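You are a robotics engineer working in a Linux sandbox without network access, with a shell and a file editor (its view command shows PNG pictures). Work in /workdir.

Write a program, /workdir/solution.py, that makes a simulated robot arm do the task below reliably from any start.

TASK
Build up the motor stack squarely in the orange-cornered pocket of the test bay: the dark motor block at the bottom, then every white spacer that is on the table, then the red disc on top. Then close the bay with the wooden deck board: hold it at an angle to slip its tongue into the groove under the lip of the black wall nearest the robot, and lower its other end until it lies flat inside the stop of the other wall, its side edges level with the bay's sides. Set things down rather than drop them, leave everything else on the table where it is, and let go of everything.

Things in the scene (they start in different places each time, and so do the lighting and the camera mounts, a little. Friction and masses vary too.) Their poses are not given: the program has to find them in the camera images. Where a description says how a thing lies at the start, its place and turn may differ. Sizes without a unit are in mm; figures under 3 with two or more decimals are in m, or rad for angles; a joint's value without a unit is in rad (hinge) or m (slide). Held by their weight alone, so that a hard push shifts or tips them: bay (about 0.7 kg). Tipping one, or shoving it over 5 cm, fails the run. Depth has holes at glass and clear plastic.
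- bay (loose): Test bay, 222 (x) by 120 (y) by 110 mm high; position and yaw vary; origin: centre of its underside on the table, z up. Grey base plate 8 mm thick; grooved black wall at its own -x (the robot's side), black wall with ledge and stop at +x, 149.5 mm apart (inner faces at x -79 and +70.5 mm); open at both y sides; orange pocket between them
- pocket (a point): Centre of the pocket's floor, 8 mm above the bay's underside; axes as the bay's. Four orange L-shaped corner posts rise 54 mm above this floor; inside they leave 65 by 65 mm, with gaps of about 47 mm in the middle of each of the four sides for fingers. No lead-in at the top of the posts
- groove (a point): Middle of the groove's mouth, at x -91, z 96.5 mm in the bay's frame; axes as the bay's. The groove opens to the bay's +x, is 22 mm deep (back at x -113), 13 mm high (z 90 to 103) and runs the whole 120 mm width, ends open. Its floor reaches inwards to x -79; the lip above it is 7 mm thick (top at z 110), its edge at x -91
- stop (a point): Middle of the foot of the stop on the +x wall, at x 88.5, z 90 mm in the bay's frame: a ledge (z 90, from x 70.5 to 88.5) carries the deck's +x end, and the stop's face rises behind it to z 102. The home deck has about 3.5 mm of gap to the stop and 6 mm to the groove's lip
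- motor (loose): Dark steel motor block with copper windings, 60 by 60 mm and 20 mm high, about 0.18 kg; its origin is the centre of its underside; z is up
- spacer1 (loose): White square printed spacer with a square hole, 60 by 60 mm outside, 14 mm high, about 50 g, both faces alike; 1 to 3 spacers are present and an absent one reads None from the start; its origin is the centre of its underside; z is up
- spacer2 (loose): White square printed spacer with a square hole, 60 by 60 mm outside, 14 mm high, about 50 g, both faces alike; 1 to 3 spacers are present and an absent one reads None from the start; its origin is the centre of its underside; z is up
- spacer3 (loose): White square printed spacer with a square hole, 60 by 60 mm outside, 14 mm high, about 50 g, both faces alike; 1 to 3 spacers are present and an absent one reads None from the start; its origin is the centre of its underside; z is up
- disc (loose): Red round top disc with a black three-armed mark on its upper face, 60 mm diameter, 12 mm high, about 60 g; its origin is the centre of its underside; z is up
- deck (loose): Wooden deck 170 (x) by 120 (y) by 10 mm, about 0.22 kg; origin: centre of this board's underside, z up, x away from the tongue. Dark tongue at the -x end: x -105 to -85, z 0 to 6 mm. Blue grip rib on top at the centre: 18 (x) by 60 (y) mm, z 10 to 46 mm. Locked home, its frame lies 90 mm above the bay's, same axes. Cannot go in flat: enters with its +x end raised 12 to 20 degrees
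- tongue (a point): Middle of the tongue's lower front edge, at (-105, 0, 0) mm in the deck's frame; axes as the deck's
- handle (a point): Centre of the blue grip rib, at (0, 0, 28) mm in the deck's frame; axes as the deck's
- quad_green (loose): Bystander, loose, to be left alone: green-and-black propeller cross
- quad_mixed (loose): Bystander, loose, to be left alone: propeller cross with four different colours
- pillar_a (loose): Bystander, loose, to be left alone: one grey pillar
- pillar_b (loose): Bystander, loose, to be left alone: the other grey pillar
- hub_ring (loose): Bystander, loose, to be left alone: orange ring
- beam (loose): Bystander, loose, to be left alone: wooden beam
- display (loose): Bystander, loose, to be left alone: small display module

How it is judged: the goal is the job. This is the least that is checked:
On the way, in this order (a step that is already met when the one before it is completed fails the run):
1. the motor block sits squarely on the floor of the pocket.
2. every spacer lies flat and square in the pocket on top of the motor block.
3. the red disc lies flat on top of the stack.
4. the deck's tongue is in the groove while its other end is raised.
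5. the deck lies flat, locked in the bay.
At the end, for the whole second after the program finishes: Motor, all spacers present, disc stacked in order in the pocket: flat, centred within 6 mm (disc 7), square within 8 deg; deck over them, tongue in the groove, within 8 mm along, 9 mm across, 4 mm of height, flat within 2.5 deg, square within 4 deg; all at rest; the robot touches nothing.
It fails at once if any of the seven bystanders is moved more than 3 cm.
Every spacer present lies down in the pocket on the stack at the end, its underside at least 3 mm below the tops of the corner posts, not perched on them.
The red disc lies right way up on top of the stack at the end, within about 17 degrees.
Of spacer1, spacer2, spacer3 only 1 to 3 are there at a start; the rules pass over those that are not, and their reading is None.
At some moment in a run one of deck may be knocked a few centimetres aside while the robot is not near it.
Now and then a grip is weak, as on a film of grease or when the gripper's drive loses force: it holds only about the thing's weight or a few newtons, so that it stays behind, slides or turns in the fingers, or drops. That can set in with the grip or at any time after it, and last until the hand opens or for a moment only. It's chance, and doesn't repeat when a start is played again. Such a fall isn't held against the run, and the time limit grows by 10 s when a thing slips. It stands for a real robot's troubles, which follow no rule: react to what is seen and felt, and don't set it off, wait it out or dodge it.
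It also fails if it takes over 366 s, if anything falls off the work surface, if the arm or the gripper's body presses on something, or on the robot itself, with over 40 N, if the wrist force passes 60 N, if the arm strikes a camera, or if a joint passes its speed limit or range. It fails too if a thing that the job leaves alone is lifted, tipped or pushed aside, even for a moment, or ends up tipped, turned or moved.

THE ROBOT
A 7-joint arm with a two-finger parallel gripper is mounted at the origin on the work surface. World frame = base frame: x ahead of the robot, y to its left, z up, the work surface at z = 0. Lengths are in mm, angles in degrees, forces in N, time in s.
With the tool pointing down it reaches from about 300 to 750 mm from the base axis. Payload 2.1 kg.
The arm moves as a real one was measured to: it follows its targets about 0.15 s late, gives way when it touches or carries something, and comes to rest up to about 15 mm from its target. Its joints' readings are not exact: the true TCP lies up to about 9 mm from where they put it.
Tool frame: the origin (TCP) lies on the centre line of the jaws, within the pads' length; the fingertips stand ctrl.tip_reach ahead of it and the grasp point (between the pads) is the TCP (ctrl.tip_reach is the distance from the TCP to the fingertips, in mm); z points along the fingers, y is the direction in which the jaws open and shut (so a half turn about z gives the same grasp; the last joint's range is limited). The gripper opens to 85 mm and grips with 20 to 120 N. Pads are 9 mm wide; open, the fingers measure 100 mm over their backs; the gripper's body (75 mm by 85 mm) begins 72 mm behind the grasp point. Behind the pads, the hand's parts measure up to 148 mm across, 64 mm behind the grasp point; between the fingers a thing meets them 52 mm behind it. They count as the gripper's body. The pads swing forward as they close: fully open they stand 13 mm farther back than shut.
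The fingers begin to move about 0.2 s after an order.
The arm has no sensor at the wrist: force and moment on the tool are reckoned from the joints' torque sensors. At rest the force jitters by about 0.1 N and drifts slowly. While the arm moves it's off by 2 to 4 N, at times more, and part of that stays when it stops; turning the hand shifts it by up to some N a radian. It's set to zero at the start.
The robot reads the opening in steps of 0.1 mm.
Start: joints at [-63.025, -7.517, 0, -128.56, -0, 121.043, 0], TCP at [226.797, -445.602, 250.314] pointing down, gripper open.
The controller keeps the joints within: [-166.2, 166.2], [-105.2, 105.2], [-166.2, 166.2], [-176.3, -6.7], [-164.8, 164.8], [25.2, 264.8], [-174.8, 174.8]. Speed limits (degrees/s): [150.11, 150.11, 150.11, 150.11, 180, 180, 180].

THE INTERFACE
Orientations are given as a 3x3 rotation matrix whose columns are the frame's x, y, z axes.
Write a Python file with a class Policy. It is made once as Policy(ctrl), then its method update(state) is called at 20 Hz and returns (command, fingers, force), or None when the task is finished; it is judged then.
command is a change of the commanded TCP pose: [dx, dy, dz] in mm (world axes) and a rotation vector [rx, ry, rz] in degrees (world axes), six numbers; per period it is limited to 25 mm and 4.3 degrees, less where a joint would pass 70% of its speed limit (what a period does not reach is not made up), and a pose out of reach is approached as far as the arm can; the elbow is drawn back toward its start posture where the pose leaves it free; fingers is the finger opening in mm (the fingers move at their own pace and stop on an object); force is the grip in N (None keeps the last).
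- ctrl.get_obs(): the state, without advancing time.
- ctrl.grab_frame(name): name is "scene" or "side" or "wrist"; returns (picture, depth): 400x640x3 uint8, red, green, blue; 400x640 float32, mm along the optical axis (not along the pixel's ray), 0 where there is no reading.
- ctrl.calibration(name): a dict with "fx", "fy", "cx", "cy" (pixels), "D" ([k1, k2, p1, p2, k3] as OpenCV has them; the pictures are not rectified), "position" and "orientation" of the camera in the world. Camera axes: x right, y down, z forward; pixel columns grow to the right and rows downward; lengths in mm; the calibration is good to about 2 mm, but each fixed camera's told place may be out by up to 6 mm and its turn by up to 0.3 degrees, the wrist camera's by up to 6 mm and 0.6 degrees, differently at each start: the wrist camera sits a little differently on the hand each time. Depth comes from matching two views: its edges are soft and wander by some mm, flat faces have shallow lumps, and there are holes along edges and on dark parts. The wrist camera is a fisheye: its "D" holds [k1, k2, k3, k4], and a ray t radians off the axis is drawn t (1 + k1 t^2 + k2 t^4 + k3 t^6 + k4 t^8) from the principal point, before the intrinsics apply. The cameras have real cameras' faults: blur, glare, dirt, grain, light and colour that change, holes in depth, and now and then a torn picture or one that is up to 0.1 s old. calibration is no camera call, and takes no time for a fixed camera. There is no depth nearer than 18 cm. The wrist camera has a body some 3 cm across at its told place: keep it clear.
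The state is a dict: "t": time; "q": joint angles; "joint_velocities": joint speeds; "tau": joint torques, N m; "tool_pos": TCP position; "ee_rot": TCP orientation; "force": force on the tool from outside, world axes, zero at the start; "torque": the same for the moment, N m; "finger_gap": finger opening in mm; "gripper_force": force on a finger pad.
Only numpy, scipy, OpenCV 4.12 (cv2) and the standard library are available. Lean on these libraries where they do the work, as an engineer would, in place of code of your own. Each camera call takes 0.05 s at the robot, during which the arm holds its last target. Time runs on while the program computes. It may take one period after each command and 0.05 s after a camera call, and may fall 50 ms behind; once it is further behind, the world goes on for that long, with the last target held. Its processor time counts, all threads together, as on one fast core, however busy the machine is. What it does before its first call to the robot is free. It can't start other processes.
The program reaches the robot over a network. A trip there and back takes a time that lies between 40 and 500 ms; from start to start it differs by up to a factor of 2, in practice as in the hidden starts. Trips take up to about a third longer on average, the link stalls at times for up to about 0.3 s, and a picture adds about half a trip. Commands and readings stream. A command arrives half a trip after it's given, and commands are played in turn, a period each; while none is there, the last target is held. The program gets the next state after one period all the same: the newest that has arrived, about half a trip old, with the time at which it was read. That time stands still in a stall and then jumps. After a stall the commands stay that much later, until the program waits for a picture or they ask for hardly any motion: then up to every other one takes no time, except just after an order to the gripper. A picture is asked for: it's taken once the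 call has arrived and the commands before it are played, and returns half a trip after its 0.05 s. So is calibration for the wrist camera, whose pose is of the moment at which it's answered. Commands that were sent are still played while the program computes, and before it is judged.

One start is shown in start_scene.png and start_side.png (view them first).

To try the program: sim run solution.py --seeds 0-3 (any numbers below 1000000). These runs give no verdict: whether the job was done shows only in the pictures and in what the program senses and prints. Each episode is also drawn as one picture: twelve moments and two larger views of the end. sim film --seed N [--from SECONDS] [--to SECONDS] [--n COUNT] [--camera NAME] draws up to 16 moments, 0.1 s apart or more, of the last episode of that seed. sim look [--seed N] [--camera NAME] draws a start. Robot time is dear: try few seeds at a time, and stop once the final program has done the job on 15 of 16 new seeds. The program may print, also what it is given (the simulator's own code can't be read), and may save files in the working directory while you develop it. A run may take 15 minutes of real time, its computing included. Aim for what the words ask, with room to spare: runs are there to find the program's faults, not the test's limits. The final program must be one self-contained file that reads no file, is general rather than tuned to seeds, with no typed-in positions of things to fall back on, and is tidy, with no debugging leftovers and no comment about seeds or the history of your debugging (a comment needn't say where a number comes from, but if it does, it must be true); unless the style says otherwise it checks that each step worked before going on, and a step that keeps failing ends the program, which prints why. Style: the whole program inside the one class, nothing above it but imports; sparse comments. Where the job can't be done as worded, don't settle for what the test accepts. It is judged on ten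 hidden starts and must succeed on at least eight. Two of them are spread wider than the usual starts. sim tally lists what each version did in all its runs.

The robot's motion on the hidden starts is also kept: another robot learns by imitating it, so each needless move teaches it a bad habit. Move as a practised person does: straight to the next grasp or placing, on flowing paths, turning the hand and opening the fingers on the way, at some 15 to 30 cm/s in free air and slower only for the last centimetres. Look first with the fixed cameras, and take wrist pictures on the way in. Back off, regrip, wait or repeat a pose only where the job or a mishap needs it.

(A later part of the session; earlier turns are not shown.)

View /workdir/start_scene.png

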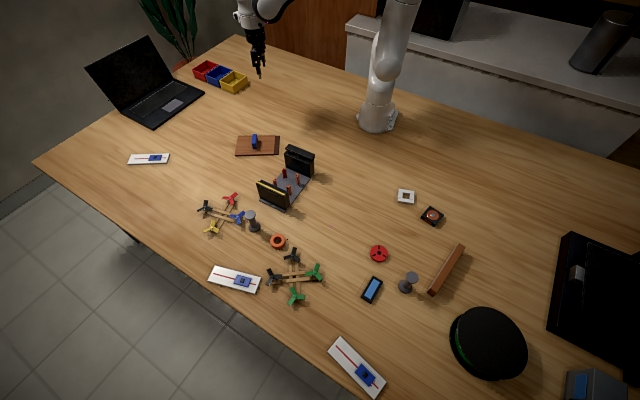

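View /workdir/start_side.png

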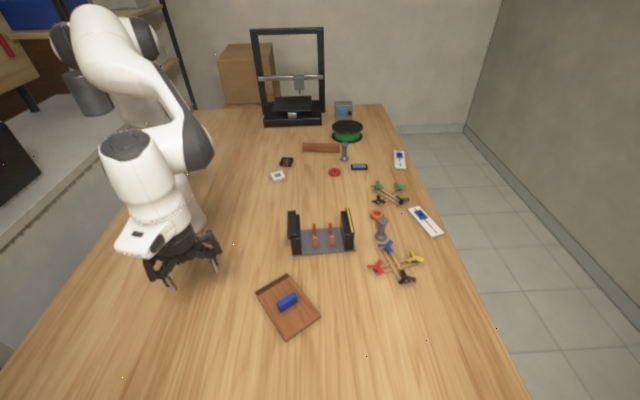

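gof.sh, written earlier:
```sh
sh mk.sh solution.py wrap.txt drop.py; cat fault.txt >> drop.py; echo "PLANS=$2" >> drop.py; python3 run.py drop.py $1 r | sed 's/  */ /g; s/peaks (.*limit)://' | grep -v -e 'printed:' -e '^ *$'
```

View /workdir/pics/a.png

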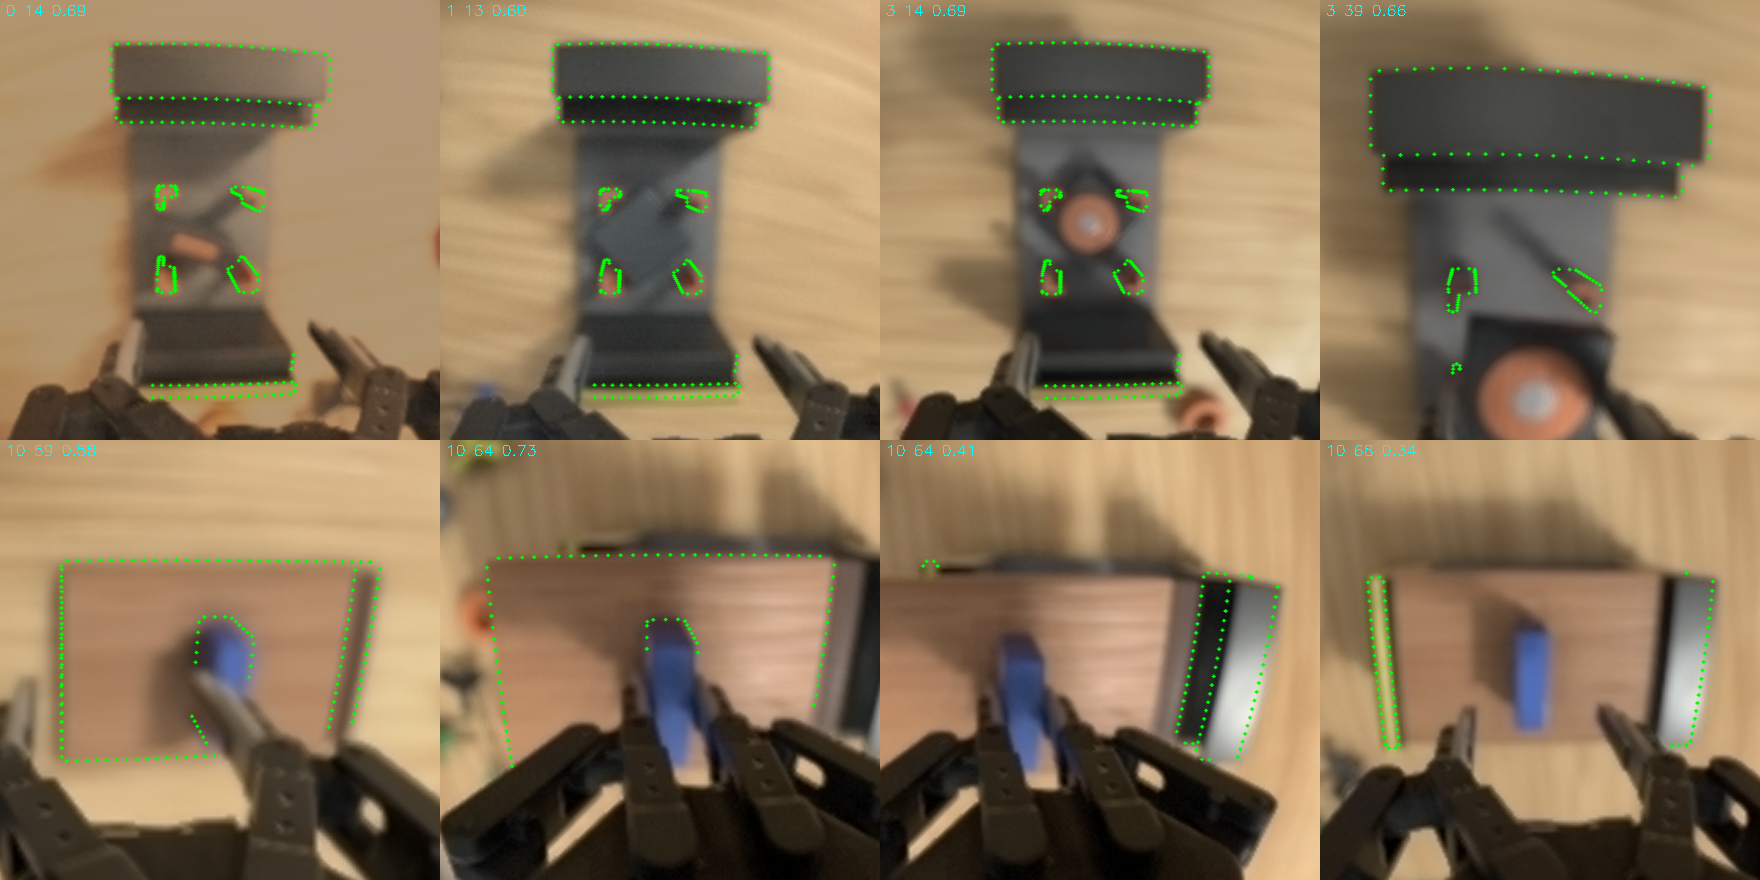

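```bash
cd /workdir; python3 - <<'E'
from ed import edit
edit('solution.py',"colour, edged=True):","colour, edged=True, in_glare=None):","colour=np.array(colour), marks","colours=np.array([colour, in_glare or colour]), marks",
'''        def motor(steel, copper, hub):
            return [box(-30, 30, -30, 30, 0, 6, (0.9, 0.9, 0.9), False), box(-30, 30, -30, 30, 6, 20, steel),
                    drum(22.5, 20, 20.2, copper), drum(8.5, 20.2, 20.4, hub)]

''','',
'''motor((0.27, 0.3, 0.42), (1.0, 0.7, 0.6), (0.95, 1.2, 1.6)),
            "motor in glare": motor((0.5, 0.55, 0.8), (1.45, 1.2, 1.25), (1.45, 1.7, 2.3)),''','''[box(-30, 30, -30, 30, 0, 6, (0.9, 0.9, 0.9), False),
                      box(-30, 30, -30, 30, 6, 20, (0.27, 0.3, 0.42), True, (0.5, 0.55, 0.8)),
                      drum(22.5, 20, 20.2, (1.0, 0.7, 0.6), True, (1.45, 1.2, 1.25)),
                      drum(8.5, 20.2, 20.4, (0.95, 1.2, 1.6), True, (1.45, 1.7, 2.3))],''',
"(0.25, 0.3, 0.42)),","(0.25, 0.3, 0.42), True, (0.9, 1.15, 1.6)),",
"def faces(self, kind, T, eye):","def faces(self, kind, T, eye, glare):",
"            low, top, colour = self.apply(T, solid.low), self.apply(T, solid.top), np.nan_to_num(solid.colour, nan=1)","            low, top = self.apply(T, solid.low), self.apply(T, solid.top)\n            colour = np.nan_to_num(solid.colours[glare], nan=1)",
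'product((kind, "motor in glare") if kind == "motor" else (kind,), yaws)','product((0, 1) if kind == "motor" else (0,), yaws)',"for look, yaw in looks","for glare, yaw in looks","self.faces(look, self.pose(*centre, yaw), eye)","self.faces(kind, self.pose(*centre, yaw), eye, glare)",
'''[s.colour for k, _ in things for s in self.shapes[k]] + [np.ones(3)])[hits]
        step = colours[1] - colours[2]
        size = np.linalg.norm(step, axis=1)
        keep = (hits[1] == owner) & (size > 0.2) & (np.linalg.norm(colours[0] - colours[3], axis=1) > 0.2)''','''[s.colours for k, _ in things for s in self.shapes[k]] + [np.ones((2, 3))])[hits]
        steps = colours[1] - colours[2]
        sizes, wider = np.linalg.norm([steps, colours[0] - colours[3]], axis=3)
        keep = (hits[1] == owner) & (sizes[:, 0] > 0.2) & (wider[:, 0] > 0.2)''',
"step[keep] / size[keep, None]","steps[keep] / sizes[keep, :, None]","(len(points), 1)), np.ones","(len(points), 1, 1)), np.ones","points, outside, step, weight","points, outside, steps, weight",
'''-ndimage.gaussian_filter1d(np.einsum("nkc,nc->nk", strips, step), 3, order=1)''','''-ndimage.gaussian_filter1d(np.einsum("nkc,ngc->ngk", strips, steps), 3, order=1).min(1)''',"the colour step there","the colour steps to expect there",
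'''        if not self.refit_bay(view, [(kind, T)]):''','''        if not self.refit_bay(view, [(kind, T)]) and not self.stack:''',
'''        limits = (6.5, 7, 3, 2, 3) if kind == "deck" else (5, 5, 4, 6, np.inf)  # the posts keep a part square
''','''        period = self.SYMMETRY[kind]
        skew = (turn[2] + period / 2) % period - period / 2
        limits = (6.5, 7, 3, 2, 3) if kind == "deck" else (5, 5, 4, 6, 15)
''',"turn[2]]) <","skew]) <",
'''                if T[2, 2] > 0.6 and''','''                if kind == "motor":
                    T = max((T @ self.pose(yaw=a) for a in range(0, 90, 3)), key=lambda T: self.support(view, kind, T))
                if T[2, 2] > 0.6 and''',
'''{"deck": (38, 55), "spacer": (16, 26)}.get(kind, (0, 20))''','''{"motor": (0, 31), "spacer": (16, 26), "disc": (0, 20), "deck": (38, 55)}[kind]''',
'''        turns = np.arange(-36, 37, 6)
        yaws = {"deck": np.r_[turns, turns + 180], "disc": [0]}.get(kind, turns)''','''        turns = np.arange(-36, 37, 6)
        yaws = {"motor": [0] if in_bay else turns, "spacer": turns, "disc": [0], "deck": np.r_[turns, turns + 180]}[kind]''',
'''        opening, self.grip, back = (56.0, 90.0, 90) if kind == "deck" else (80.0, 50.0, 65)
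''','''        in_bay = np.linalg.norm((T - self.bay)[:2, 3]) < 50
        opening, self.grip, back = (56.0, 90.0, 90) if kind == "deck" else (70.0 if in_bay else 80.0, 50.0, 65)
''')
E
sh gof.sh 0,1,3 "{44:dict(motor=170,spacer=5,disc=130,deck=55),-105:dict(motor=200,spacer=120,disc=15,deck=110),-129:dict(motor=12,spacer=250,disc=300,deck=170)}"
```

```text
seed 0: ran (85.28 s, 2.76 s of it while the program computed)
  {'wrist_N': 50.35, 'joint_speed': 0.46}
 0 motor T 0.91 [DROP 170] 10 s: the motor slipped out of the fingers.
 | B 0.76 (7.6 1.1 -1.1) S 0.39 (10.6 5.3 8.0 81.0) sup 0.01; sup 0.01; sup 0.01; sup 0.01; sup 0.01; sup 0.00; sup 0.00; sup 0.00; sup 0.00; sup 0.00; sup 0.00; sup 0.00; sup 0.00; sup 0.00; sup 0.00; sup 0.00; sup 0.00; sup 0.00; sup 0.00; sup 0.00; sup 0.00; sup 0.00; sup 0.00; sup 0.00; sup 0.00; sup 0.00; sup 0.01; sup 0.01; sup 0.02; sup 0.01; sup 0.02; S 0.47 (-82.3 -30.4 -0.0 91.3) sup 0.00; sup 0.00; sup 0.00; sup 0.00; sup 0.00; sup 0.00; sup 0.00; sup 0.00; sup 0.00; sup 0.00; sup 0.00; sup 0.00; sup 0.00; sup 0.00; sup 0.00; sup 0.00; sup 0.00; sup 0.00; sup 0.00; sup 0.00; sup 0.00; sup 0.00; sup 0.00; sup 0.00; sup 0.00; sup 0.00; sup 0.00; sup 0.00; sup 0.00; sup 0.00; sup 0.00; T 0.85 sup 0.88; sup 0.86; sup 0.86; sup 0.85; sup 0.84; sup 0.83; sup 0.81; sup 0.80; sup 0.80; sup 0.77; sup 0.79; sup 0.79; sup 0.76; sup 0.77; sup 0.77; sup 0.78; sup 0.77; sup 0.78; sup 0.79; sup 0.78; sup 0.78; sup 0.80; sup 0.81; sup 0.81; sup 0.81; sup 0.85; sup 0.85; sup 0.89; sup 0.88; sup 0.88; sup 0.89; 
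 13 motor T 0.82 | B 0.74 (0.4 0.9 0.4) H 0.90 (-0.4 -0.5) low 52.9 The motor caught 53 mm above its seat; lining up again.
 | B 0.84 (-0.7 -0.6 0.2) H 0.84 (-0.6 -0.1) low 2.0 S 0.86 (0.5 -0.1 8.0 -0.0) 
 25 spacer T 1.00 [DROP 5] | B 0.77 (0.6 0.6 -0.1) H 0.61 (-12.9 0.6) WEAK 33 s: the spacer slipped out of the fingers.
 | B 0.65 (0.5 -1.8 -0.4) S 0.64 (3.5 1.1 28.0 0.4) sup 0.98; S 0.94 (12.4 11.9 0.2 87.5) sup 0.00; S 0.65 (3.4 1.2 28.2 90.5) sup 0.96; S 0.67 (3.7 0.9 26.3 90.7 1.0 3.0) sup 0.93; 
 35 spacer T 0.97 | B 0.76 (-0.4 1.7 0.4) H 0.86 (-6.4 -1.7) low 6.1 The spacer caught 6 mm above its seat; lining up again.
 | B 0.76 (-0.0 -0.2 -0.1) H 0.74 (-0.8 0.2) low 24.2 The spacer caught 24 mm above its seat; lining up again.
 | B 0.78 (0.0 -0.0 0.0) H 0.71 (2.8 0.2) low 2.0 S 0.66 (2.7 -0.5 42.0 -0.4) 
 51 disc T 0.73 56 s: the disc slipped out of the fingers.
 S 0.17 (2.9 -4.9 56.0 0.1) sup 0.00; T 0.76 sup 1.00; T 0.76 sup 1.00; T 0.56 
 57 disc T 0.70 [DROP 130] 62 s: the disc slipped out of the fingers.
 | B 0.67 (-0.1 -1.6 -0.5) S 0.22 (-5.4 3.2 56.0 -0.0) sup 0.00; S 0.75 (4.4 69.7 0.5 12.2) sup 0.16; S 0.69 (3.7 66.1 7.6 11.9 2.6 -11.2) sup 0.99; 
 65 disc S 0.79 (3.0 69.5 6.9 11.9 2.6 -11.2) 68 s: the fingers did not close on the disc.
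 | B 0.64 (0.1 -0.1 0.7) S 0.16 (-0.6 3.7 56.0 -0.0) sup 0.00; S 0.72 (2.4 67.8 0.5 11.4) sup 0.18; S 0.65 (1.7 65.0 7.9 11.1 3.3 -11.7) sup 1.00; 
 71 disc S 0.61 (2.9 66.7 7.5 11.1 3.3 -11.7) 74 s: the fingers did not close on the disc.
 | B 0.61 (2.3 3.8 -0.5) S 0.17 (-4.9 4.0 56.0 -0.0) sup 0.00; S 0.71 (2.4 68.7 0.4 12.0) sup 0.15; S 0.72 (1.9 65.3 7.5 11.6 3.3 -11.5) sup 1.00; 
 77 disc S 0.75 (0.9 68.2 6.9 11.6 3.3 -11.5) 81 s: the fingers did not close on the disc.
 | B 0.63 (9.1 16.8 -2.5) S 0.16 (-1.8 -0.5 56.0 -0.0) sup 0.00; S 0.66 (-0.9 64.2 0.4 14.5) sup 0.10; S 0.65 (-1.7 61.2 8.2 14.1 3.5 -13.6) sup 0.99; Giving up: the disc is not in place after 5 tries
seed 1: ran (98.71 s, 7.42 s of it while the program computed)
  {'wrist_N': 37.0, 'joint_speed': 0.68}
 0 motor T 0.77 [DROP 200] 10 s: the motor slipped out of the fingers.
 | B 0.66 (-1.6 -2.3 -0.6) S 0.42 (5.5 -10.5 8.0 81.0) sup 0.00; sup 0.00; sup 0.00; sup 0.00; sup 0.00; sup 0.00; sup 0.00; sup 0.00; sup 0.00; sup 0.00; sup 0.00; sup 0.00; sup 0.00; sup 0.00; sup 0.00; sup 0.00; sup 0.00; sup 0.00; sup 0.00; sup 0.00; sup 0.00; sup 0.00; sup 0.00; sup 0.00; sup 0.00; sup 0.00; sup 0.00; sup 0.00; sup 0.00; sup 0.00; sup 0.00; T 0.87 sup 0.93; sup 0.91; sup 0.89; sup 0.87; sup 0.87; sup 0.84; sup 0.83; sup 0.83; sup 0.82; sup 0.80; sup 0.80; sup 0.80; sup 0.79; sup 0.78; sup 0.78; sup 0.80; sup 0.79; sup 0.78; sup 0.80; sup 0.80; sup 0.80; sup 0.82; sup 0.83; sup 0.84; sup 0.84; sup 0.86; sup 0.87; sup 0.88; sup 0.89; sup 0.92; sup 0.93; T 0.87 sup 0.93; sup 0.90; sup 0.88; sup 0.86; sup 0.85; sup 0.84; sup 0.82; sup 0.81; sup 0.81; sup 0.79; sup 0.79; sup 0.79; sup 0.78; sup 0.78; sup 0.77; sup 0.79; sup 0.78; sup 0.78; sup 0.79; sup 0.79; sup 0.80; sup 0.82; sup 0.82; sup 0.83; sup 0.84; sup 0.85; sup 0.87; sup 0.87; sup 0.89; sup 0.92; sup 0.93; 
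 12 motor T 0.77 16 s: the fingers did not close on the motor.
 | B 0.53 (6.9 4.0 -2.9) S 0.43 (-5.4 -11.2 8.0 28.0) sup 0.00; sup 0.00; sup 0.00; sup 0.00; sup 0.00; sup 0.00; sup 0.00; sup 0.00; sup 0.00; sup 0.00; sup 0.00; sup 0.00; sup 0.00; sup 0.01; sup 0.01; sup 0.01; sup 0.01; sup 0.01; sup 0.01; sup 0.01; sup 0.01; sup 0.01; sup 0.01; sup 0.01; sup 0.01; sup 0.01; sup 0.01; sup 0.01; sup 0.00; sup 0.00; sup 0.01; T 0.68 sup 0.89; sup 0.91; sup 0.87; sup 0.86; sup 0.85; sup 0.83; sup 0.83; sup 0.81; sup 0.81; sup 0.79; sup 0.78; sup 0.77; sup 0.77; sup 0.78; sup 0.77; sup 0.77; sup 0.77; sup 0.77; sup 0.78; sup 0.78; sup 0.79; sup 0.79; sup 0.80; sup 0.82; sup 0.83; sup 0.83; sup 0.85; sup 0.86; sup 0.88; sup 0.88; sup 0.91; T 0.68 sup 0.90; sup 0.90; sup 0.87; sup 0.86; sup 0.85; sup 0.83; sup 0.83; sup 0.81; sup 0.80; sup 0.79; sup 0.77; sup 0.78; sup 0.77; sup 0.78; sup 0.76; sup 0.77; sup 0.78; sup 0.77; sup 0.78; sup 0.78; sup 0.79; sup 0.80; sup 0.80; sup 0.82; sup 0.82; sup 0.84; sup 0.85; sup 0.85; sup 0.88; sup 0.88; sup 0.90; 
 19 motor T 0.83 | B 0.86 (0.6 -1.3 -0.3) H 0.87 (-1.6 -0.0) low -0.2 S 0.86 (0.3 0.4 8.0 0.0) 
 29 spacer T 1.00 [DROP 120] 37 s: the spacer slipped out of the fingers.
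 | B 0.67 (-0.7 -0.0 0.1) S 0.21 (9.2 -1.1 28.0 37.8) sup 0.00; S 0.44 (11.0 69.8 -0.2 29.9) sup 0.01; T 1.00 sup 0.99; T 1.00 sup 0.99; 
 40 spacer T 1.00 | B 0.91 (0.8 0.4 0.1) H 1.00 (0.5 -0.5) low 0.4 S 0.77 (-0.5 0.3 28.0 0.3) 
 48 disc T 0.73 [DROP 15] | B 0.89 (-0.1 -0.7 -0.0) H 0.38 (-1.7 -1.5) WEAK 55 s: the disc has turned in the fingers.
 | B 0.61 (-0.8 -0.1 -0.1) S 0.62 (-3.2 -2.2 42.0 0.1) sup 1.00; S 0.00 (4.2 2.6 -0.1 -6.6) sup 0.00; S 0.60 (-3.3 -2.1 42.1 -6.4) sup 1.00; 
 57 deck T 0.86 [DROP 110] 64 s: the deck slipped out of the fingers.
 S 0.44 (0.8 -1.6 90.0 178.4) sup 0.00; S 0.54 (50.1 -4.6 -0.2 -0.0) sup 0.38; T 0.68 sup 1.00; 
 66 deck T 0.44 68 s: the deck is not where it was seen.
 S 0.37 (-4.3 -2.7 90.0 72.8) sup 0.00; T 0.38 sup 0.00; T 0.35 sup 0.68; T 0.33 sup 0.70; | B 0.51 (2.5 1.0 -0.3) S 0.38 (10.0 -0.5 90.0 179.2) sup 0.00; S 0.26 (-77.2 4.0 -0.2 167.5) sup 0.30; T 0.73 sup 1.00; T 0.68 sup 0.99; 
 74 deck T 0.41 76 s: the deck is not where it was seen.
 S 0.20 (-4.4 -3.4 90.0 71.7) sup 0.00; T 0.31 sup 0.01; T 0.28 sup 0.73; T 0.26 sup 0.71; T 0.41 sup 0.75; | B 0.47 (0.0 0.8 0.3) S 0.46 (-1.7 -0.0 90.0 179.8) sup 0.00; S 0.25 (-71.1 -1.4 -0.4 159.8) sup 0.27; T 0.71 sup 1.00; T 0.68 sup 0.98; 
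 81 deck T 0.43 84 s: the deck is not where it was seen.
 S 0.50 (-4.7 -4.1 90.0 70.8) sup 0.00; T 0.26 sup 0.00; T 0.29 sup 0.69; T 0.33 sup 0.91; | B 0.50 (0.1 -0.3 -0.1) S 0.47 (-2.6 0.1 90.0 -179.9) sup 0.00; S 0.21 (-74.6 1.8 -0.5 167.4) sup 0.29; T 0.73 sup 1.00; 
 89 deck T 0.46 94 s: the fingers did not close on the deck.
 S 0.00 (-5.0 -5.0 90.0 99.0) sup 0.00; T 0.29 sup 0.00; T 0.49 sup 0.91; T 0.51 sup 0.91; Giving up: the deck is not in place after 5 tries
seed 3: stopped at 17.17 s: the force at the wrist passed 60 N (17.17 s, 1.29 s of it while the program computed)
  {'wrist_N': 60.2, 'joint_speed': 0.46}
 0 motor T 0.70 [DROP 12] | B 0.72 (-1.1 -4.3 -1.1) H 0.21 (-4.3 -5.0) WEAK 12 s: the motor has turned in the fingers.
 | B 0.69 (0.3 -1.6 -0.2) S 0.97 (-6.7 0.9 8.0 18.0) sup 0.80; sup 0.81; sup 0.82; sup 0.84; sup 0.83; sup 0.83; sup 0.83; sup 0.84; sup 0.83; sup 0.85; sup 0.82; sup 0.81; sup 0.79; sup 0.79; sup 0.78; sup 0.78; sup 0.77; sup 0.76; sup 0.75; sup 0.76; sup 0.76; sup 0.77; sup 0.78; sup 0.79; sup 0.76; sup 0.77; sup 0.80; sup 0.79; sup 0.79; sup 0.79; sup 0.85; S 0.97 (-5.9 1.6 -0.1 44.0) sup 0.08; sup 0.08; sup 0.07; sup 0.07; sup 0.06; sup 0.07; sup 0.07; sup 0.07; sup 0.06; sup 0.06; sup 0.06; sup 0.06; sup 0.06; sup 0.06; sup 0.06; sup 0.06; sup 0.06; sup 0.05; sup 0.05; sup 0.05; sup 0.05; sup 0.05; sup 0.05; sup 0.06; sup 0.06; sup 0.07; sup 0.08; sup 0.08; sup 0.08; sup 0.08; sup 0.08; S 0.97 (-6.9 1.0 7.9 44.0) sup 0.83; sup 0.83; sup 0.81; sup 0.80; sup 0.79; sup 0.78; sup 0.77; sup 0.77; sup 0.77; sup 0.75; sup 0.76; sup 0.77; sup 0.77; sup 0.78; sup 0.79; sup 0.77; sup 0.76; sup 0.80; sup 0.79; sup 0.79; sup 0.79; sup 0.80; sup 0.80; sup 0.81; sup 0.83; sup 0.84; sup 0.83; sup 0.84; sup 0.84; sup 0.83; sup 0.84; 
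 14 motor S 1.00 (-5.9 0.5 8.0 45.1) 
seed 0 drawn, picture: /workdir/pics/film_43_0.png
seed 1 drawn, picture: /workdir/pics/film_43_1.png
seed 3 drawn, picture: /workdir/pics/film_43_3.png
3 run
```

```bash
cd /workdir; python3 t9.py "((0,'spacer',(2,6,7,9)),(0,'bay',(1,-4)),(1,'deck',(3,4)))"; sim film --seed 1 --from 63 --to 94 --n 4 --camera side
```

View /workdir/pics/a.png

View /workdir/pics/film_43_1.png

```text
picture: /workdir/pics/part_0_1.png
```

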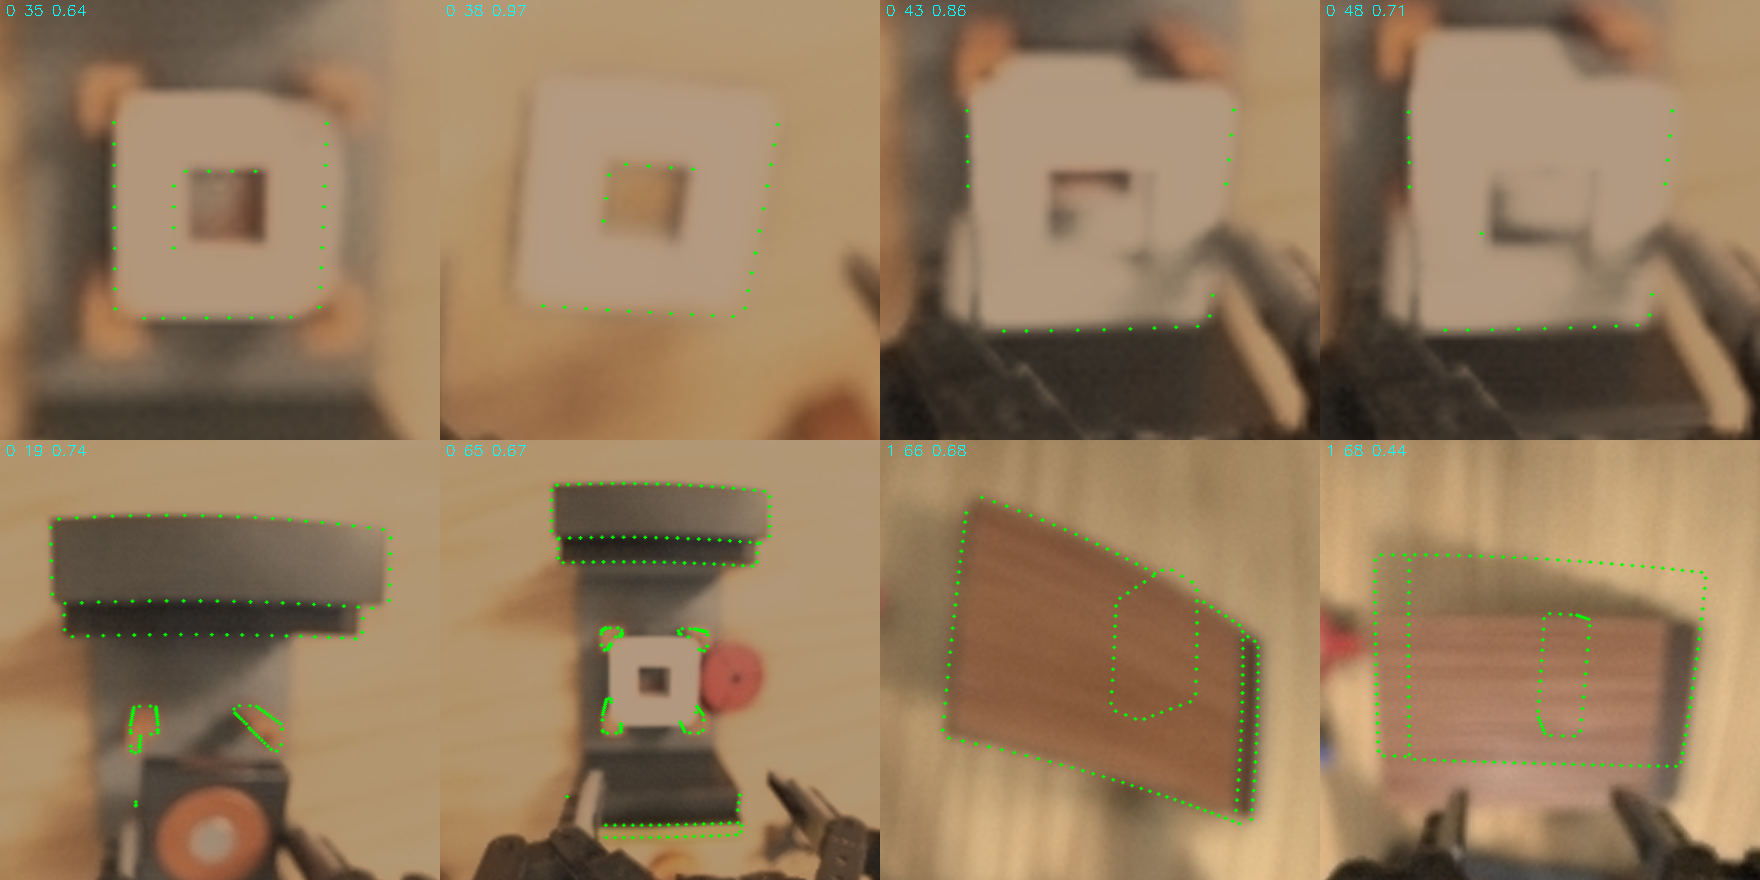

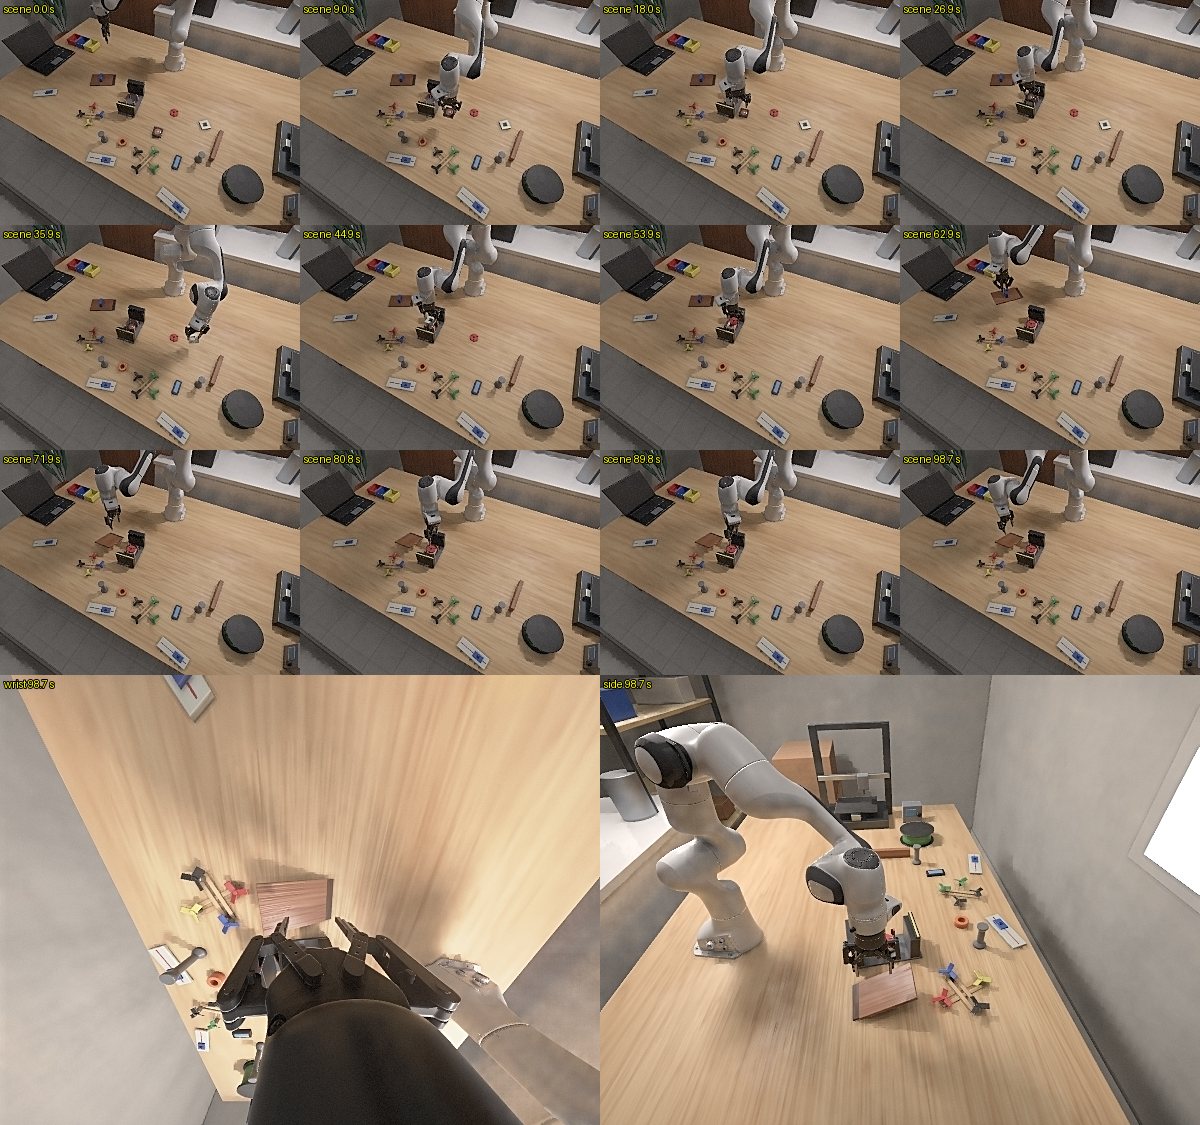

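```bash
cd /workdir; python3 - <<'E'
from ed import edit
s=open('solution.py').read()
def cut(a,b,new):
    global s
    i=s.index(a);j=s.index(b,i);s=s[:i]+new+s[j:]
cut("    def pick(","    def holding(",'''    def pick(self, kind, T, retry):
        in_bay = np.linalg.norm((T - self.bay)[:2, 3]) < 50
        self.grip, back = (90.0, 90) if kind == "deck" else (50.0, 65)
        hand, opening = self.grasp(kind, T)
        yield from self.travel(self.goal_for(hand @ self.pose(z=-back)), opening)
        view = yield from self.look()
        turns = np.arange(-36, 37, 6)
        yaws = {"motor": [0] if in_bay else turns, "spacer": turns, "disc": [0], "deck": np.r_[turns, turns + 180]}
        seen, closer = self.spot(view, kind, T, 80 if kind == "deck" else 36, yaws[kind])
        if seen > 0.45:
            T = closer
        elif not retry:
            raise self.Mishap(f"the {kind} is not where it was seen")
        hand, self.opening = self.grasp(kind, T, keep_turn=True)
        above, there = (self.goal_for(np.linalg.inv(view.fix) @ hand @ self.pose(z=z)) for z in (10 - back, 0))
        if self.room(hand, self.obstacles()) > 6:
            yield from self.move(above, there, overlap=0.85 if np.linalg.norm(above - self.goal) < 22 else 0.55)
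        else:
            yield from self.feel_way(above, there)
        opening = self.opening
        yield from self.squeeze(kind)
        if self.state["gripper_force"] < 0.3 * self.grip:
            print(f"The grip on the {kind} feels weak; gripping again.")
            yield from self.release(opening)
            yield from self.squeeze(kind)
        if kind != "deck":
            T = T @ self.pose(yaw=self.heading(np.linalg.inv(T) @ hand))
        hand[2, 3] = (view.fix @ self.hand())[2, 3]
        self.carried, self.load, self.held = kind, self.WEIGHT[kind], np.linalg.inv(hand) @ T

    def grasp(self, kind, T, keep_turn=False):
        """The hand pose and opening for a thing that have room around them and need little turning."""
        obstacles, options = self.obstacles(), []
        for turn in {"deck": (-90, 90), "disc": range(0, 360, 10)}.get(kind, range(0, 360, 90)):
            x, y, z, yaw, pitch, roll = self.goal_for(T @ self.tool([0, 0, self.GRASP_HEIGHT[kind] - 10, turn, 0, 0]))
            if abs(yaw - np.degrees(np.arctan2(y, x))) > 160:
                continue
            hand = self.tool([x, y, z, yaw, np.clip(pitch, -15, 15), roll]) @ self.pose(z=-10)
            cost = abs(yaw - self.goal[3]) * (3 if keep_turn else 0.5) + abs(yaw - self.heading(self.bay)) / 2
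            cost += 2 * abs(roll) + 500 * sum(abs(yaw - failed) < 20 for failed in self.failed_yaws)
            for opening, extra in ((56.0, 0),) if kind == "deck" else ((80.0, 0), (69.0, 60)):
                gaps = self.gaps(hand, obstacles, opening)
                crowding = 12 * (14 - gaps.min(initial=14)) + 60 * np.sqrt(np.sum(np.maximum(4 - gaps, 0)))
                options.append((cost + extra + crowding, hand, opening))
        return min(options, key=lambda option: option[0])[1:]

    def feel_way(self, above, there):
        """Enter a cramped grasp slowly, and back out if the hand meets something."""
        yield from self.move(above)
        force = self.state["force"][2]
        for _ in chain(self.move(there, speed=55), self.wait(0.4)):
            yield
            if self.state["force"][2] - force > 6:
                self.failed_yaws.append(self.goal[3])
                yield from self.move(above)
                raise self.Mishap("the hand met something on its way in")

    def squeeze(self, kind):
        """Close the fingers, slowly where they meet the thing, and wait until they stand."""
        width, self.free = self.WIDTH[kind], np.zeros(6)
        for over in (9, 5, 2.5, 1, -0.5, -2, -4):
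            self.opening = width + over
            yield
        self.opening, last = 0.0, self.state
        for _ in range(25):
            yield
            if self.state["t"] > last["t"] + 0.08:
                if last["finger_gap"] - 0.3 < self.state["finger_gap"] < width + 1:
                    break
                last = self.state
        self.free = np.ones(6)
        if not -9 < self.state["finger_gap"] - width < 2:
            self.failed_yaws.append(self.goal[3])
            raise self.Mishap(f"the fingers did not close on the {kind}")

''')
cut("    def squeeze(self, width)","    # After a mishap","")
cut("    def room(","    # Geometry",'''    def gaps(self, hand, obstacles, opening):
        """Distances from the hand, its camera and its load to the obstacle points near it."""
        obstacles, half = obstacles[np.abs(obstacles - hand[:3, 3]).max(1) < 180], opening / 2
        boxes = [(hand, ((-6, -half - 8, -45), (6, half + 8, 14))),
                 (hand, ((-20, -half - 32, -110), (20, half + 32, -45))),
                 (hand, ((-40, -45, -200), (40, 45, -72))),
                 (hand, ((-100, -10, -200), (-40, 50, -130)))]
        if self.carried:
            boxes.append((hand @ self.held, self.BOUNDS[self.carried]))
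        return np.min([self.distance(obstacles, T, bounds) for T, bounds in boxes], axis=0)

    def room(self, hand, obstacles):
        return self.gaps(hand, obstacles, self.WIDTH[self.carried] if self.carried else self.opening).min(initial=99)

''')
cut("            there = self.goal_for(self.grasp(self.carried","            yield from self.travel(there +",'''            hand = home @ np.linalg.inv(self.held) if self.carried == "deck" else self.grasp(self.carried, home)[0]
            there = np.r_[home[:2, 3], self.GRASP_HEIGHT[self.carried] + 5, self.heading(hand), 0, 0]
''')
cut("            # Blur and glare","            for _ in range(8)",'''            # Blur shifts an edge between bright and dark, and more so if the bright side is clipped: two more unknowns.
            bleed = -np.tanh(ndimage.gaussian_filter1d(strips.mean(2), 3, order=1)[rows, best] / 0.005)
            shifts = np.c_[bleed, bleed * ndimage.maximum_filter1d(clipped, 21)[rows, best]]
            moved = [self.pixels(view, self.apply(guess @ self.pose(*(x[:6] + d)), points)) for d in np.eye(6)]
            J = np.c_[((moved - uv) * normal).sum(2).T, shifts]
            target, miss = offsets[best] - shifts @ (-0.6, 1.4) + J[:, :6] @ x[:6], np.zeros(len(uv))
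''')
open('solution.py','w').write(s)
edit('solution.py',"import islice","import chain, islice",'''        home = T
        for _ in range(self.TRIES):''','''        home, self.failed_yaws = T, []
        for attempt in range(self.TRIES):''',"self.pick(kind, T)","self.pick(kind, T, attempt > 0)","TRIES = 5","TRIES = 6",
"self.carried, self.held = None, None","self.carried, self.held, self.failed_yaws = None, None, []",
"s.marks[::2, :3]","s.skin",
"        return SimpleNamespace(low=low, top=top,","""        axes = [np.linspace(a, b, round((b - a) / 7) + 1) for a, b in zip(top.max(0), low.min(0))]
        grid = np.stack(np.meshgrid(*axes), axis=-1).reshape(-1, 3)
        skin = grid[((grid == top.max(0)) | (grid == low.min(0))).any(1)]
        return SimpleNamespace(low=low, top=top, skin=skin,""",
"np.zeros(7), np.r_[spread, 0.5 if kind in (\"motor\", \"spacer\") else 0.2]","np.zeros(8), np.r_[spread, 0.5 if kind in (\"motor\", \"spacer\") else 0.2, 0.8]",
"            strips = strips ** 2","            clipped = np.clip((strips * view.table - 225) / 25, 0, 1).mean(2)\n            strips = strips ** 2",
'''        image = image / (np.median(image[v, u][table], axis=0).astype(np.float32) + 2)
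        return SimpleNamespace(image=image,''','''        colour = np.median(image[v, u][table], axis=0).astype(np.float32) + 2
        return SimpleNamespace(image=image / colour, table=colour,''',
"frame(0, 13.9, unknown, False)","frame(0, 13.9, (0.9, 1.0, 1.2), False)","            colour = np.nan_to_num(solid.colours[glare], nan=1)\n","            colour = solid.colours[glare]\n",
"        return marks[keep, :3], marks",'''        if kind == "spacer" and T[2, 3] > 20:  # off the table its sides may be as bright as its top
            keep &= (hits[2] < 0) | (hits[2] >= len(solids))
        return marks[keep, :3], marks''',
'''            if score > 0.33:
''','''            if score > 0.33:
                if not self.face_up(view, kind, T):
                    raise self.Mishap(f"the {kind} has landed upside down")
''','''    def known(''','''    def face_up(self, view, kind, T):
        points = [(r, 0, self.BOUNDS[kind][1][2]) for r in (0, -13, 13)]
        centre, *beside = self.sample(view, self.pixels(view, self.apply(T, points))[None])[0]
        blue_rib, black_mark = centre[2] > 1.3 * centre[0], centre[0] < 0.9 * np.max(beside, axis=0)[0]
        return {"deck": blue_rib, "disc": black_mark}.get(kind, True)

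    def known(''')
edit('wrap.txt',"def pick(s,k,T):","def pick(s,k,*a):","pick(k,T)","pick(k,*a)","""    def support(s,*a):
        r=super().support(*a);print('sup %.2f;'%r,end=' ');return r""","""    quiet=False
    def search(s,*a):
        s.quiet=True;T=yield from super().search(*a);s.quiet=False;print('found',s.six(np.linalg.inv(s.bay)@T),end=' ');return T
    def feel_way(s,a,b):
        print('feel',b[3:]-[s.heading(s.bay),0,0],s.opening,end=' ');yield from super().feel_way(a,b)""","            if k=='bay':print","            if s.quiet:pass\n            elif k=='bay':print")
edit('dbg.py',".astype('f4')\n    return L",".astype('f4');v.table=getattr(v,'table',1/v.scale*(str(s)=='0'))\n    return L")
E
python3 -c "
from dbg import *
from solution import *
np.set_printoptions(precision=1,suppress=True,linewidth=220)
g={};exec(open('solution.py').read().replace('        return np.average((np','        self.dbg=x[6:]\n        return np.average((np'),g);P=g['Policy'](None)
for v,k,T,oth,q,t,g in loadr(0)[1][:34]:
  if q>.6:q2,T2=P.fit(v,k,g,(5,5,.3,3,.1,.1),oth);print(round(t),k[0],'%d>%d'%(q*100,q2*100),P.difference(T2,T)[[0,1,5]],P.dbg,end='; ')
"
sh gof.sh 0,1,3 "{44:dict(motor=130,disc=130,deck=25),-105:dict(motor=200,spacer=140,disc=150,deck=220),-129:dict(motor=12,spacer=250,disc=300,deck=170)}"
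```

```text
seed 0: stopped at 0.00 s: the program stopped with an error, or used up its computing time (0.0 s)
  {'wrist_N': 0.0, 'joint_speed': 0.0}
 Traceback (most recent call last):
 File "/workdir/drop.py", line 872, in __init__
 s.log=[];s.fits=[];np.set_printoptions(precision=1,suppress=True,linewidth=200);super().__init__(c)
 ~~~~~~~~~~~~~~~~^^^
 File "/workdir/drop.py", line 56, in __init__
 self.shapes = self.build_shapes()
 ~~~~~~~~~~~~~~~~~^^
 File "/workdir/drop.py", line 626, in build_shapes
 posts = [box(sx * a, sx * 36.5, sy * b, sy * 36.5, 8, 62, (1.0, 0.55, 0.4))
 ~~~^^^^^^^^^^^^^^^^^^^^^^^^^^^^^^^^^^^^^^^^^^^^^^^^^^^^^^^^^^^^^^^
 File "/workdir/drop.py", line 616, in box
 return self.prism(np.array([(x0, y0), (x1, y0), (x1, y1), (x0, y1)], float), *rest)
 ~~~~~~~~~~^^^^^^^^^^^^^^^^^^^^^^^^^^^^^^^^^^^^^^^^^^^^^^^^^^^^^^^^^^^^^^^^^^
 File "/workdir/drop.py", line 607, in prism
 axes = [np.linspace(a, b, round((b - a) / 7) + 1) for a, b in zip(top.max(0), low.min(0))]
 ~~~~~~~~~~~^^^^^^^^^^^^^^^^^^^^^^^^^^^^^^
 raise ValueError(
 f"Number of samples, {num}, must be non-negative."
 )
 ValueError: Number of samples, -1, must be non-negative.
seed 1: stopped at 0.00 s: the program stopped with an error, or used up its computing time (0.0 s)
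  {'wrist_N': 0.0, 'joint_speed': 0.0}
 Traceback (most recent call last):
 File "/workdir/drop.py", line 872, in __init__
 s.log=[];s.fits=[];np.set_printoptions(precision=1,suppress=True,linewidth=200);super().__init__(c)
 ~~~~~~~~~~~~~~~~^^^
 File "/workdir/drop.py", line 56, in __init__
 self.shapes = self.build_shapes()
 ~~~~~~~~~~~~~~~~~^^
 File "/workdir/drop.py", line 626, in build_shapes
 posts = [box(sx * a, sx * 36.5, sy * b, sy * 36.5, 8, 62, (1.0, 0.55, 0.4))
 ~~~^^^^^^^^^^^^^^^^^^^^^^^^^^^^^^^^^^^^^^^^^^^^^^^^^^^^^^^^^^^^^^^
 File "/workdir/drop.py", line 616, in box
 return self.prism(np.array([(x0, y0), (x1, y0), (x1, y1), (x0, y1)], float), *rest)
 ~~~~~~~~~~^^^^^^^^^^^^^^^^^^^^^^^^^^^^^^^^^^^^^^^^^^^^^^^^^^^^^^^^^^^^^^^^^^
 File "/workdir/drop.py", line 607, in prism
 axes = [np.linspace(a, b, round((b - a) / 7) + 1) for a, b in zip(top.max(0), low.min(0))]
 ~~~~~~~~~~~^^^^^^^^^^^^^^^^^^^^^^^^^^^^^^
 raise ValueError(
 f"Number of samples, {num}, must be non-negative."
 )
 ValueError: Number of samples, -1, must be non-negative.
seed 3: stopped at 0.00 s: the program stopped with an error, or used up its computing time (0.0 s)
  {'wrist_N': 0.0, 'joint_speed': 0.0}
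 Traceback (most recent call last):
 File "/workdir/drop.py", line 872, in __init__
 s.log=[];s.fits=[];np.set_printoptions(precision=1,suppress=True,linewidth=200);super().__init__(c)
 ~~~~~~~~~~~~~~~~^^^
 File "/workdir/drop.py", line 56, in __init__
 self.shapes = self.build_shapes()
 ~~~~~~~~~~~~~~~~~^^
 File "/workdir/drop.py", line 626, in build_shapes
 posts = [box(sx * a, sx * 36.5, sy * b, sy * 36.5, 8, 62, (1.0, 0.55, 0.4))
 ~~~^^^^^^^^^^^^^^^^^^^^^^^^^^^^^^^^^^^^^^^^^^^^^^^^^^^^^^^^^^^^^^^
 File "/workdir/drop.py", line 616, in box
 return self.prism(np.array([(x0, y0), (x1, y0), (x1, y1), (x0, y1)], float), *rest)
 ~~~~~~~~~~^^^^^^^^^^^^^^^^^^^^^^^^^^^^^^^^^^^^^^^^^^^^^^^^^^^^^^^^^^^^^^^^^^
 File "/workdir/drop.py", line 607, in prism
 axes = [np.linspace(a, b, round((b - a) / 7) + 1) for a, b in zip(top.max(0), low.min(0))]
 ~~~~~~~~~~~^^^^^^^^^^^^^^^^^^^^^^^^^^^^^^
 raise ValueError(
 f"Number of samples, {num}, must be non-negative."
 )
 ValueError: Number of samples, -1, must be non-negative.
3 run
Traceback (most recent call last):
  File "<string>", line 5, in <module>
    g={};exec(open('solution.py').read().replace('        return np.average((np','        self.dbg=x[6:]\n        return np.average((np'),g);P=g['Policy'](None)
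                                                                                                                                               ~~~~~~~~~~~^^^^^^
  File "<string>", line 56, in __init__
  File "<string>", line 626, in build_shapes
  File "<string>", line 616, in box
  File "<string>", line 607, in prism
ValueError: Number of samples, -1, must be non-negative.
```

```bash
cd /workdir; sed -i 's/in zip(top.max(0), low.min(0))/in zip(low.min(0), top.max(0))/' solution.py
python3 -c "
from dbg import *
from solution import *
np.set_printoptions(precision=1,suppress=True,linewidth=220)
g={};exec(open('solution.py').read().replace('        return np.average((np','        self.dbg=x[6:]\n        return np.average((np'),g);P=g['Policy'](None)
for v,k,T,oth,q,t,g in loadr(0)[1][:34]:
  if q>.6:q2,T2=P.fit(v,k,g,(5,5,.3,3,.1,.1),oth);print(round(t),k[0],'%d>%d'%(q*100,q2*100),P.difference(T2,T)[[0,1,5]],P.dbg,end='; ')
" && sh gof.sh 0,1,3 "{44:dict(motor=130,disc=130,deck=25),-105:dict(motor=200,spacer=140,disc=150,deck=220),-129:dict(motor=12,spacer=250,disc=300,deck=170)}"
```

```text
7 m 91>93 [ 0.3  0.1 -1.3] [0.4 0.4]; 13 b 76>70 [-1.1  0.1  0.6] [0.1 0.4]; 13 m 84>93 [-0.3  0.7  0.8] [0.3 0.4]; 15 m 82>94 [-0.1  0.2 -0.6] [0.4 0.6]; 19 b 73>87 [-0.6 -0.4  0.1] [0.  0.1]; 19 m 89>94 [0.1 0.  0.2] [0.3 0.3]; 22 b 83>87 [-0.3 -0.1 -0.1] [0.1 0. ]; 22 m 84>94 [0.1 0.1 1.1] [0.2 0.2]; 25 m 86>89 [ 0.3 -0.   0. ] [0.4 0.2]; 28 s 100>100 [-3.8  0.7 -0.4] [0.2 0.4]; 33 b 76>86 [-0.6 -0.2 -0. ] [0.  0.1]; 33 s 60>52 [-0.5  1.2 -0.6] [-0.3 -0.5]; 35 b 64>68 [-0.2  0.5 -0.1] [ 0.  -0.4]; 35 s 64>97 [-2.2  2.9 -0.1] [0.1 0.3]; 35 s 93>94 [-4.8 -3.2 -2.1] [0.3 0.6]; 35 s 65>100 [-2.2  2.7  0.5] [0.1 0.3]; 35 s 66>100 [-2.3  3.   0.3] [0.1 0.3]; 38 s 96>100 [-4.1 -0.7 -0.3] [0.2 0.6]; 43 b 76>85 [-0.6 -0.3 -0. ] [0.  0.1]; 43 s 86>82 [-0.9  1.1 -0.1] [-0.2 -0.4]; 46 b 76>82 [-0.5 -0.6 -0.1] [0.1 0.2]; 46 s 74>65 [-0.8  0.4 -0.3] [-0.  -0.2]; 48 b 78>84 [-0.6 -0.3  0.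 ] [0.1 0.3]; 48 s 70>71 [-0.4  1.  -0.6] [-0.  -0.2]; 51 s 66>89 [-1.4  2.3  0.5] [0.1 0.4]; 53 d 72>78 [ 1.3  0.4 -0. ] [ 0. -0.]; 57 d 75>74 [0.1 0.5 0. ] [-0.  -0.5]; 57 d 75>70 [0.3 0.5 0. ] [-0.  -0.4]; 59 d 70>66 [ 1.3  0.5 -0. ] [0.  0.1]; 65 b 66>70 [-0.4  0.5  0. ] [ 0.  -0.4]; seed 0: ran (20.03 s, 2.03 s of it while the program computed)
  {'wrist_N': 4.02, 'joint_speed': 0.29}
 0 motor T 0.88 [DROP 130] 10 s: the motor slipped out of the fingers.
 Giving up: the motor cannot be found lying where it can be picked up
seed 1: ran (83.97 s, 3.1 s of it while the program computed)
  {'wrist_N': 10.77, 'joint_speed': 0.6}
 0 motor T 0.83 [DROP 200] 10 s: the motor slipped out of the fingers.
 found [ 59.3 109.4 -0.1 5.2 0. -0. ] 
 13 motor T 0.83 | B 0.90 (0.1 -1.0 0.1) H 0.71 (-1.0 -0.2) low -0.2 S 0.86 (0.2 0.0 8.0 0.0) 
 23 spacer T 1.00 [DROP 140] 31 s: the spacer slipped out of the fingers.
 found [-6. 85.5 4.6 19. 2.5 -6.4] 
 34 spacer S 1.00 (-6.1 86.6 4.5 19.7 2.6 -6.4) feel [-70. -7.2 -2.3] 80.0 | B 0.86 (0.3 0.3 0.1) H 1.00 (-2.3 -0.6) low 3.8 S 0.76 (0.8 0.2 28.0 0.0) 
 45 disc T 0.76 [DROP 150] 51 s: the disc slipped out of the fingers.
 found [ -2.5 74.3 5.4 -9.5 -0.8 -10.3] 
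 53 disc S 0.77 (-1.2 76.5 5.0 -9.5 -0.8 -10.3) | B 0.89 (0.7 1.5 0.3) H 0.70 (-4.1 -0.8) low 5.5 S 0.64 (1.7 0.6 42.0 0.0) 
 63 deck T 0.92 [DROP 220] 70 s: the deck slipped out of the fingers.
 found [ -30.5 -152. 0.3 -12.5 -0.6 -0.9] 
 72 deck T 0.63 | B 0.50 (-0.2 -0.1 -0.0) H 0.88 (-1.1 3.7 -0.6 0.0 -0.0 0.3) low 0.1 | B 0.64 (1.3 0.0 -0.0) S 0.84 (-2.8 -2.0 90.4 -0.3 0.1 -0.6) The stack is built and the bay is closed.
seed 3: ran (84.73 s, 5.28 s of it while the program computed)
  {'wrist_N': 9.36, 'joint_speed': 0.63}
 0 motor T 0.64 9 s: the motor slipped out of the fingers.
 found [ 57.6 440.5 0. -3.6 -0. 0. ] 
 11 motor T 0.70 [DROP 12] | B 0.73 (-1.2 -4.8 -1.2) H 0.22 (-6.2 -3.5) WEAK 17 s: the motor has turned in the fingers.
 found [-3.1 4.1 8. 21. 0. 0. ] 
 20 motor S 0.89 (-2.4 3.9 8.0 21.1) feel [21.1 -0.5 -0.9] 80.0 | B 0.66 (0.3 -0.3 0.8) H 0.80 (-2.0 -0.1) low -0.1 S 0.97 (-0.9 0.7 8.0 0.0) 
 29 spacer T 1.00 [DROP 250] 37 s: the spacer slipped out of the fingers.
 found [-45.7 160.9 -0.4 78.3 -0.1 0. ] 
 40 spacer T 1.00 | B 0.71 (0.7 -0.4 0.1) H 0.90 (-0.8 -0.2) low -0.5 S 0.80 (-0.2 -0.1 28.0 0.1) 
 48 disc T 0.76 [DROP 300] 56 s: the disc slipped out of the fingers.
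 found [-34.4 224.8 0.2 -1.7 -0. -0.6] 
 59 disc T 0.90 | B 0.75 (0.8 -2.4 -0.2) H 0.96 (-0.7 -0.5) low 0.3 S 0.71 (-0.9 0.7 42.0 0.0) 
 68 deck T 0.67 [DROP 170] 74 s: the deck slipped out of the fingers.
 Giving up: the deck cannot be found lying where it can be picked up
seed 0 drawn, picture: /workdir/pics/film_49_0.png
seed 1 drawn, picture: /workdir/pics/film_49_1.png
seed 3 drawn, picture: /workdir/pics/film_49_3.png
3 run
```

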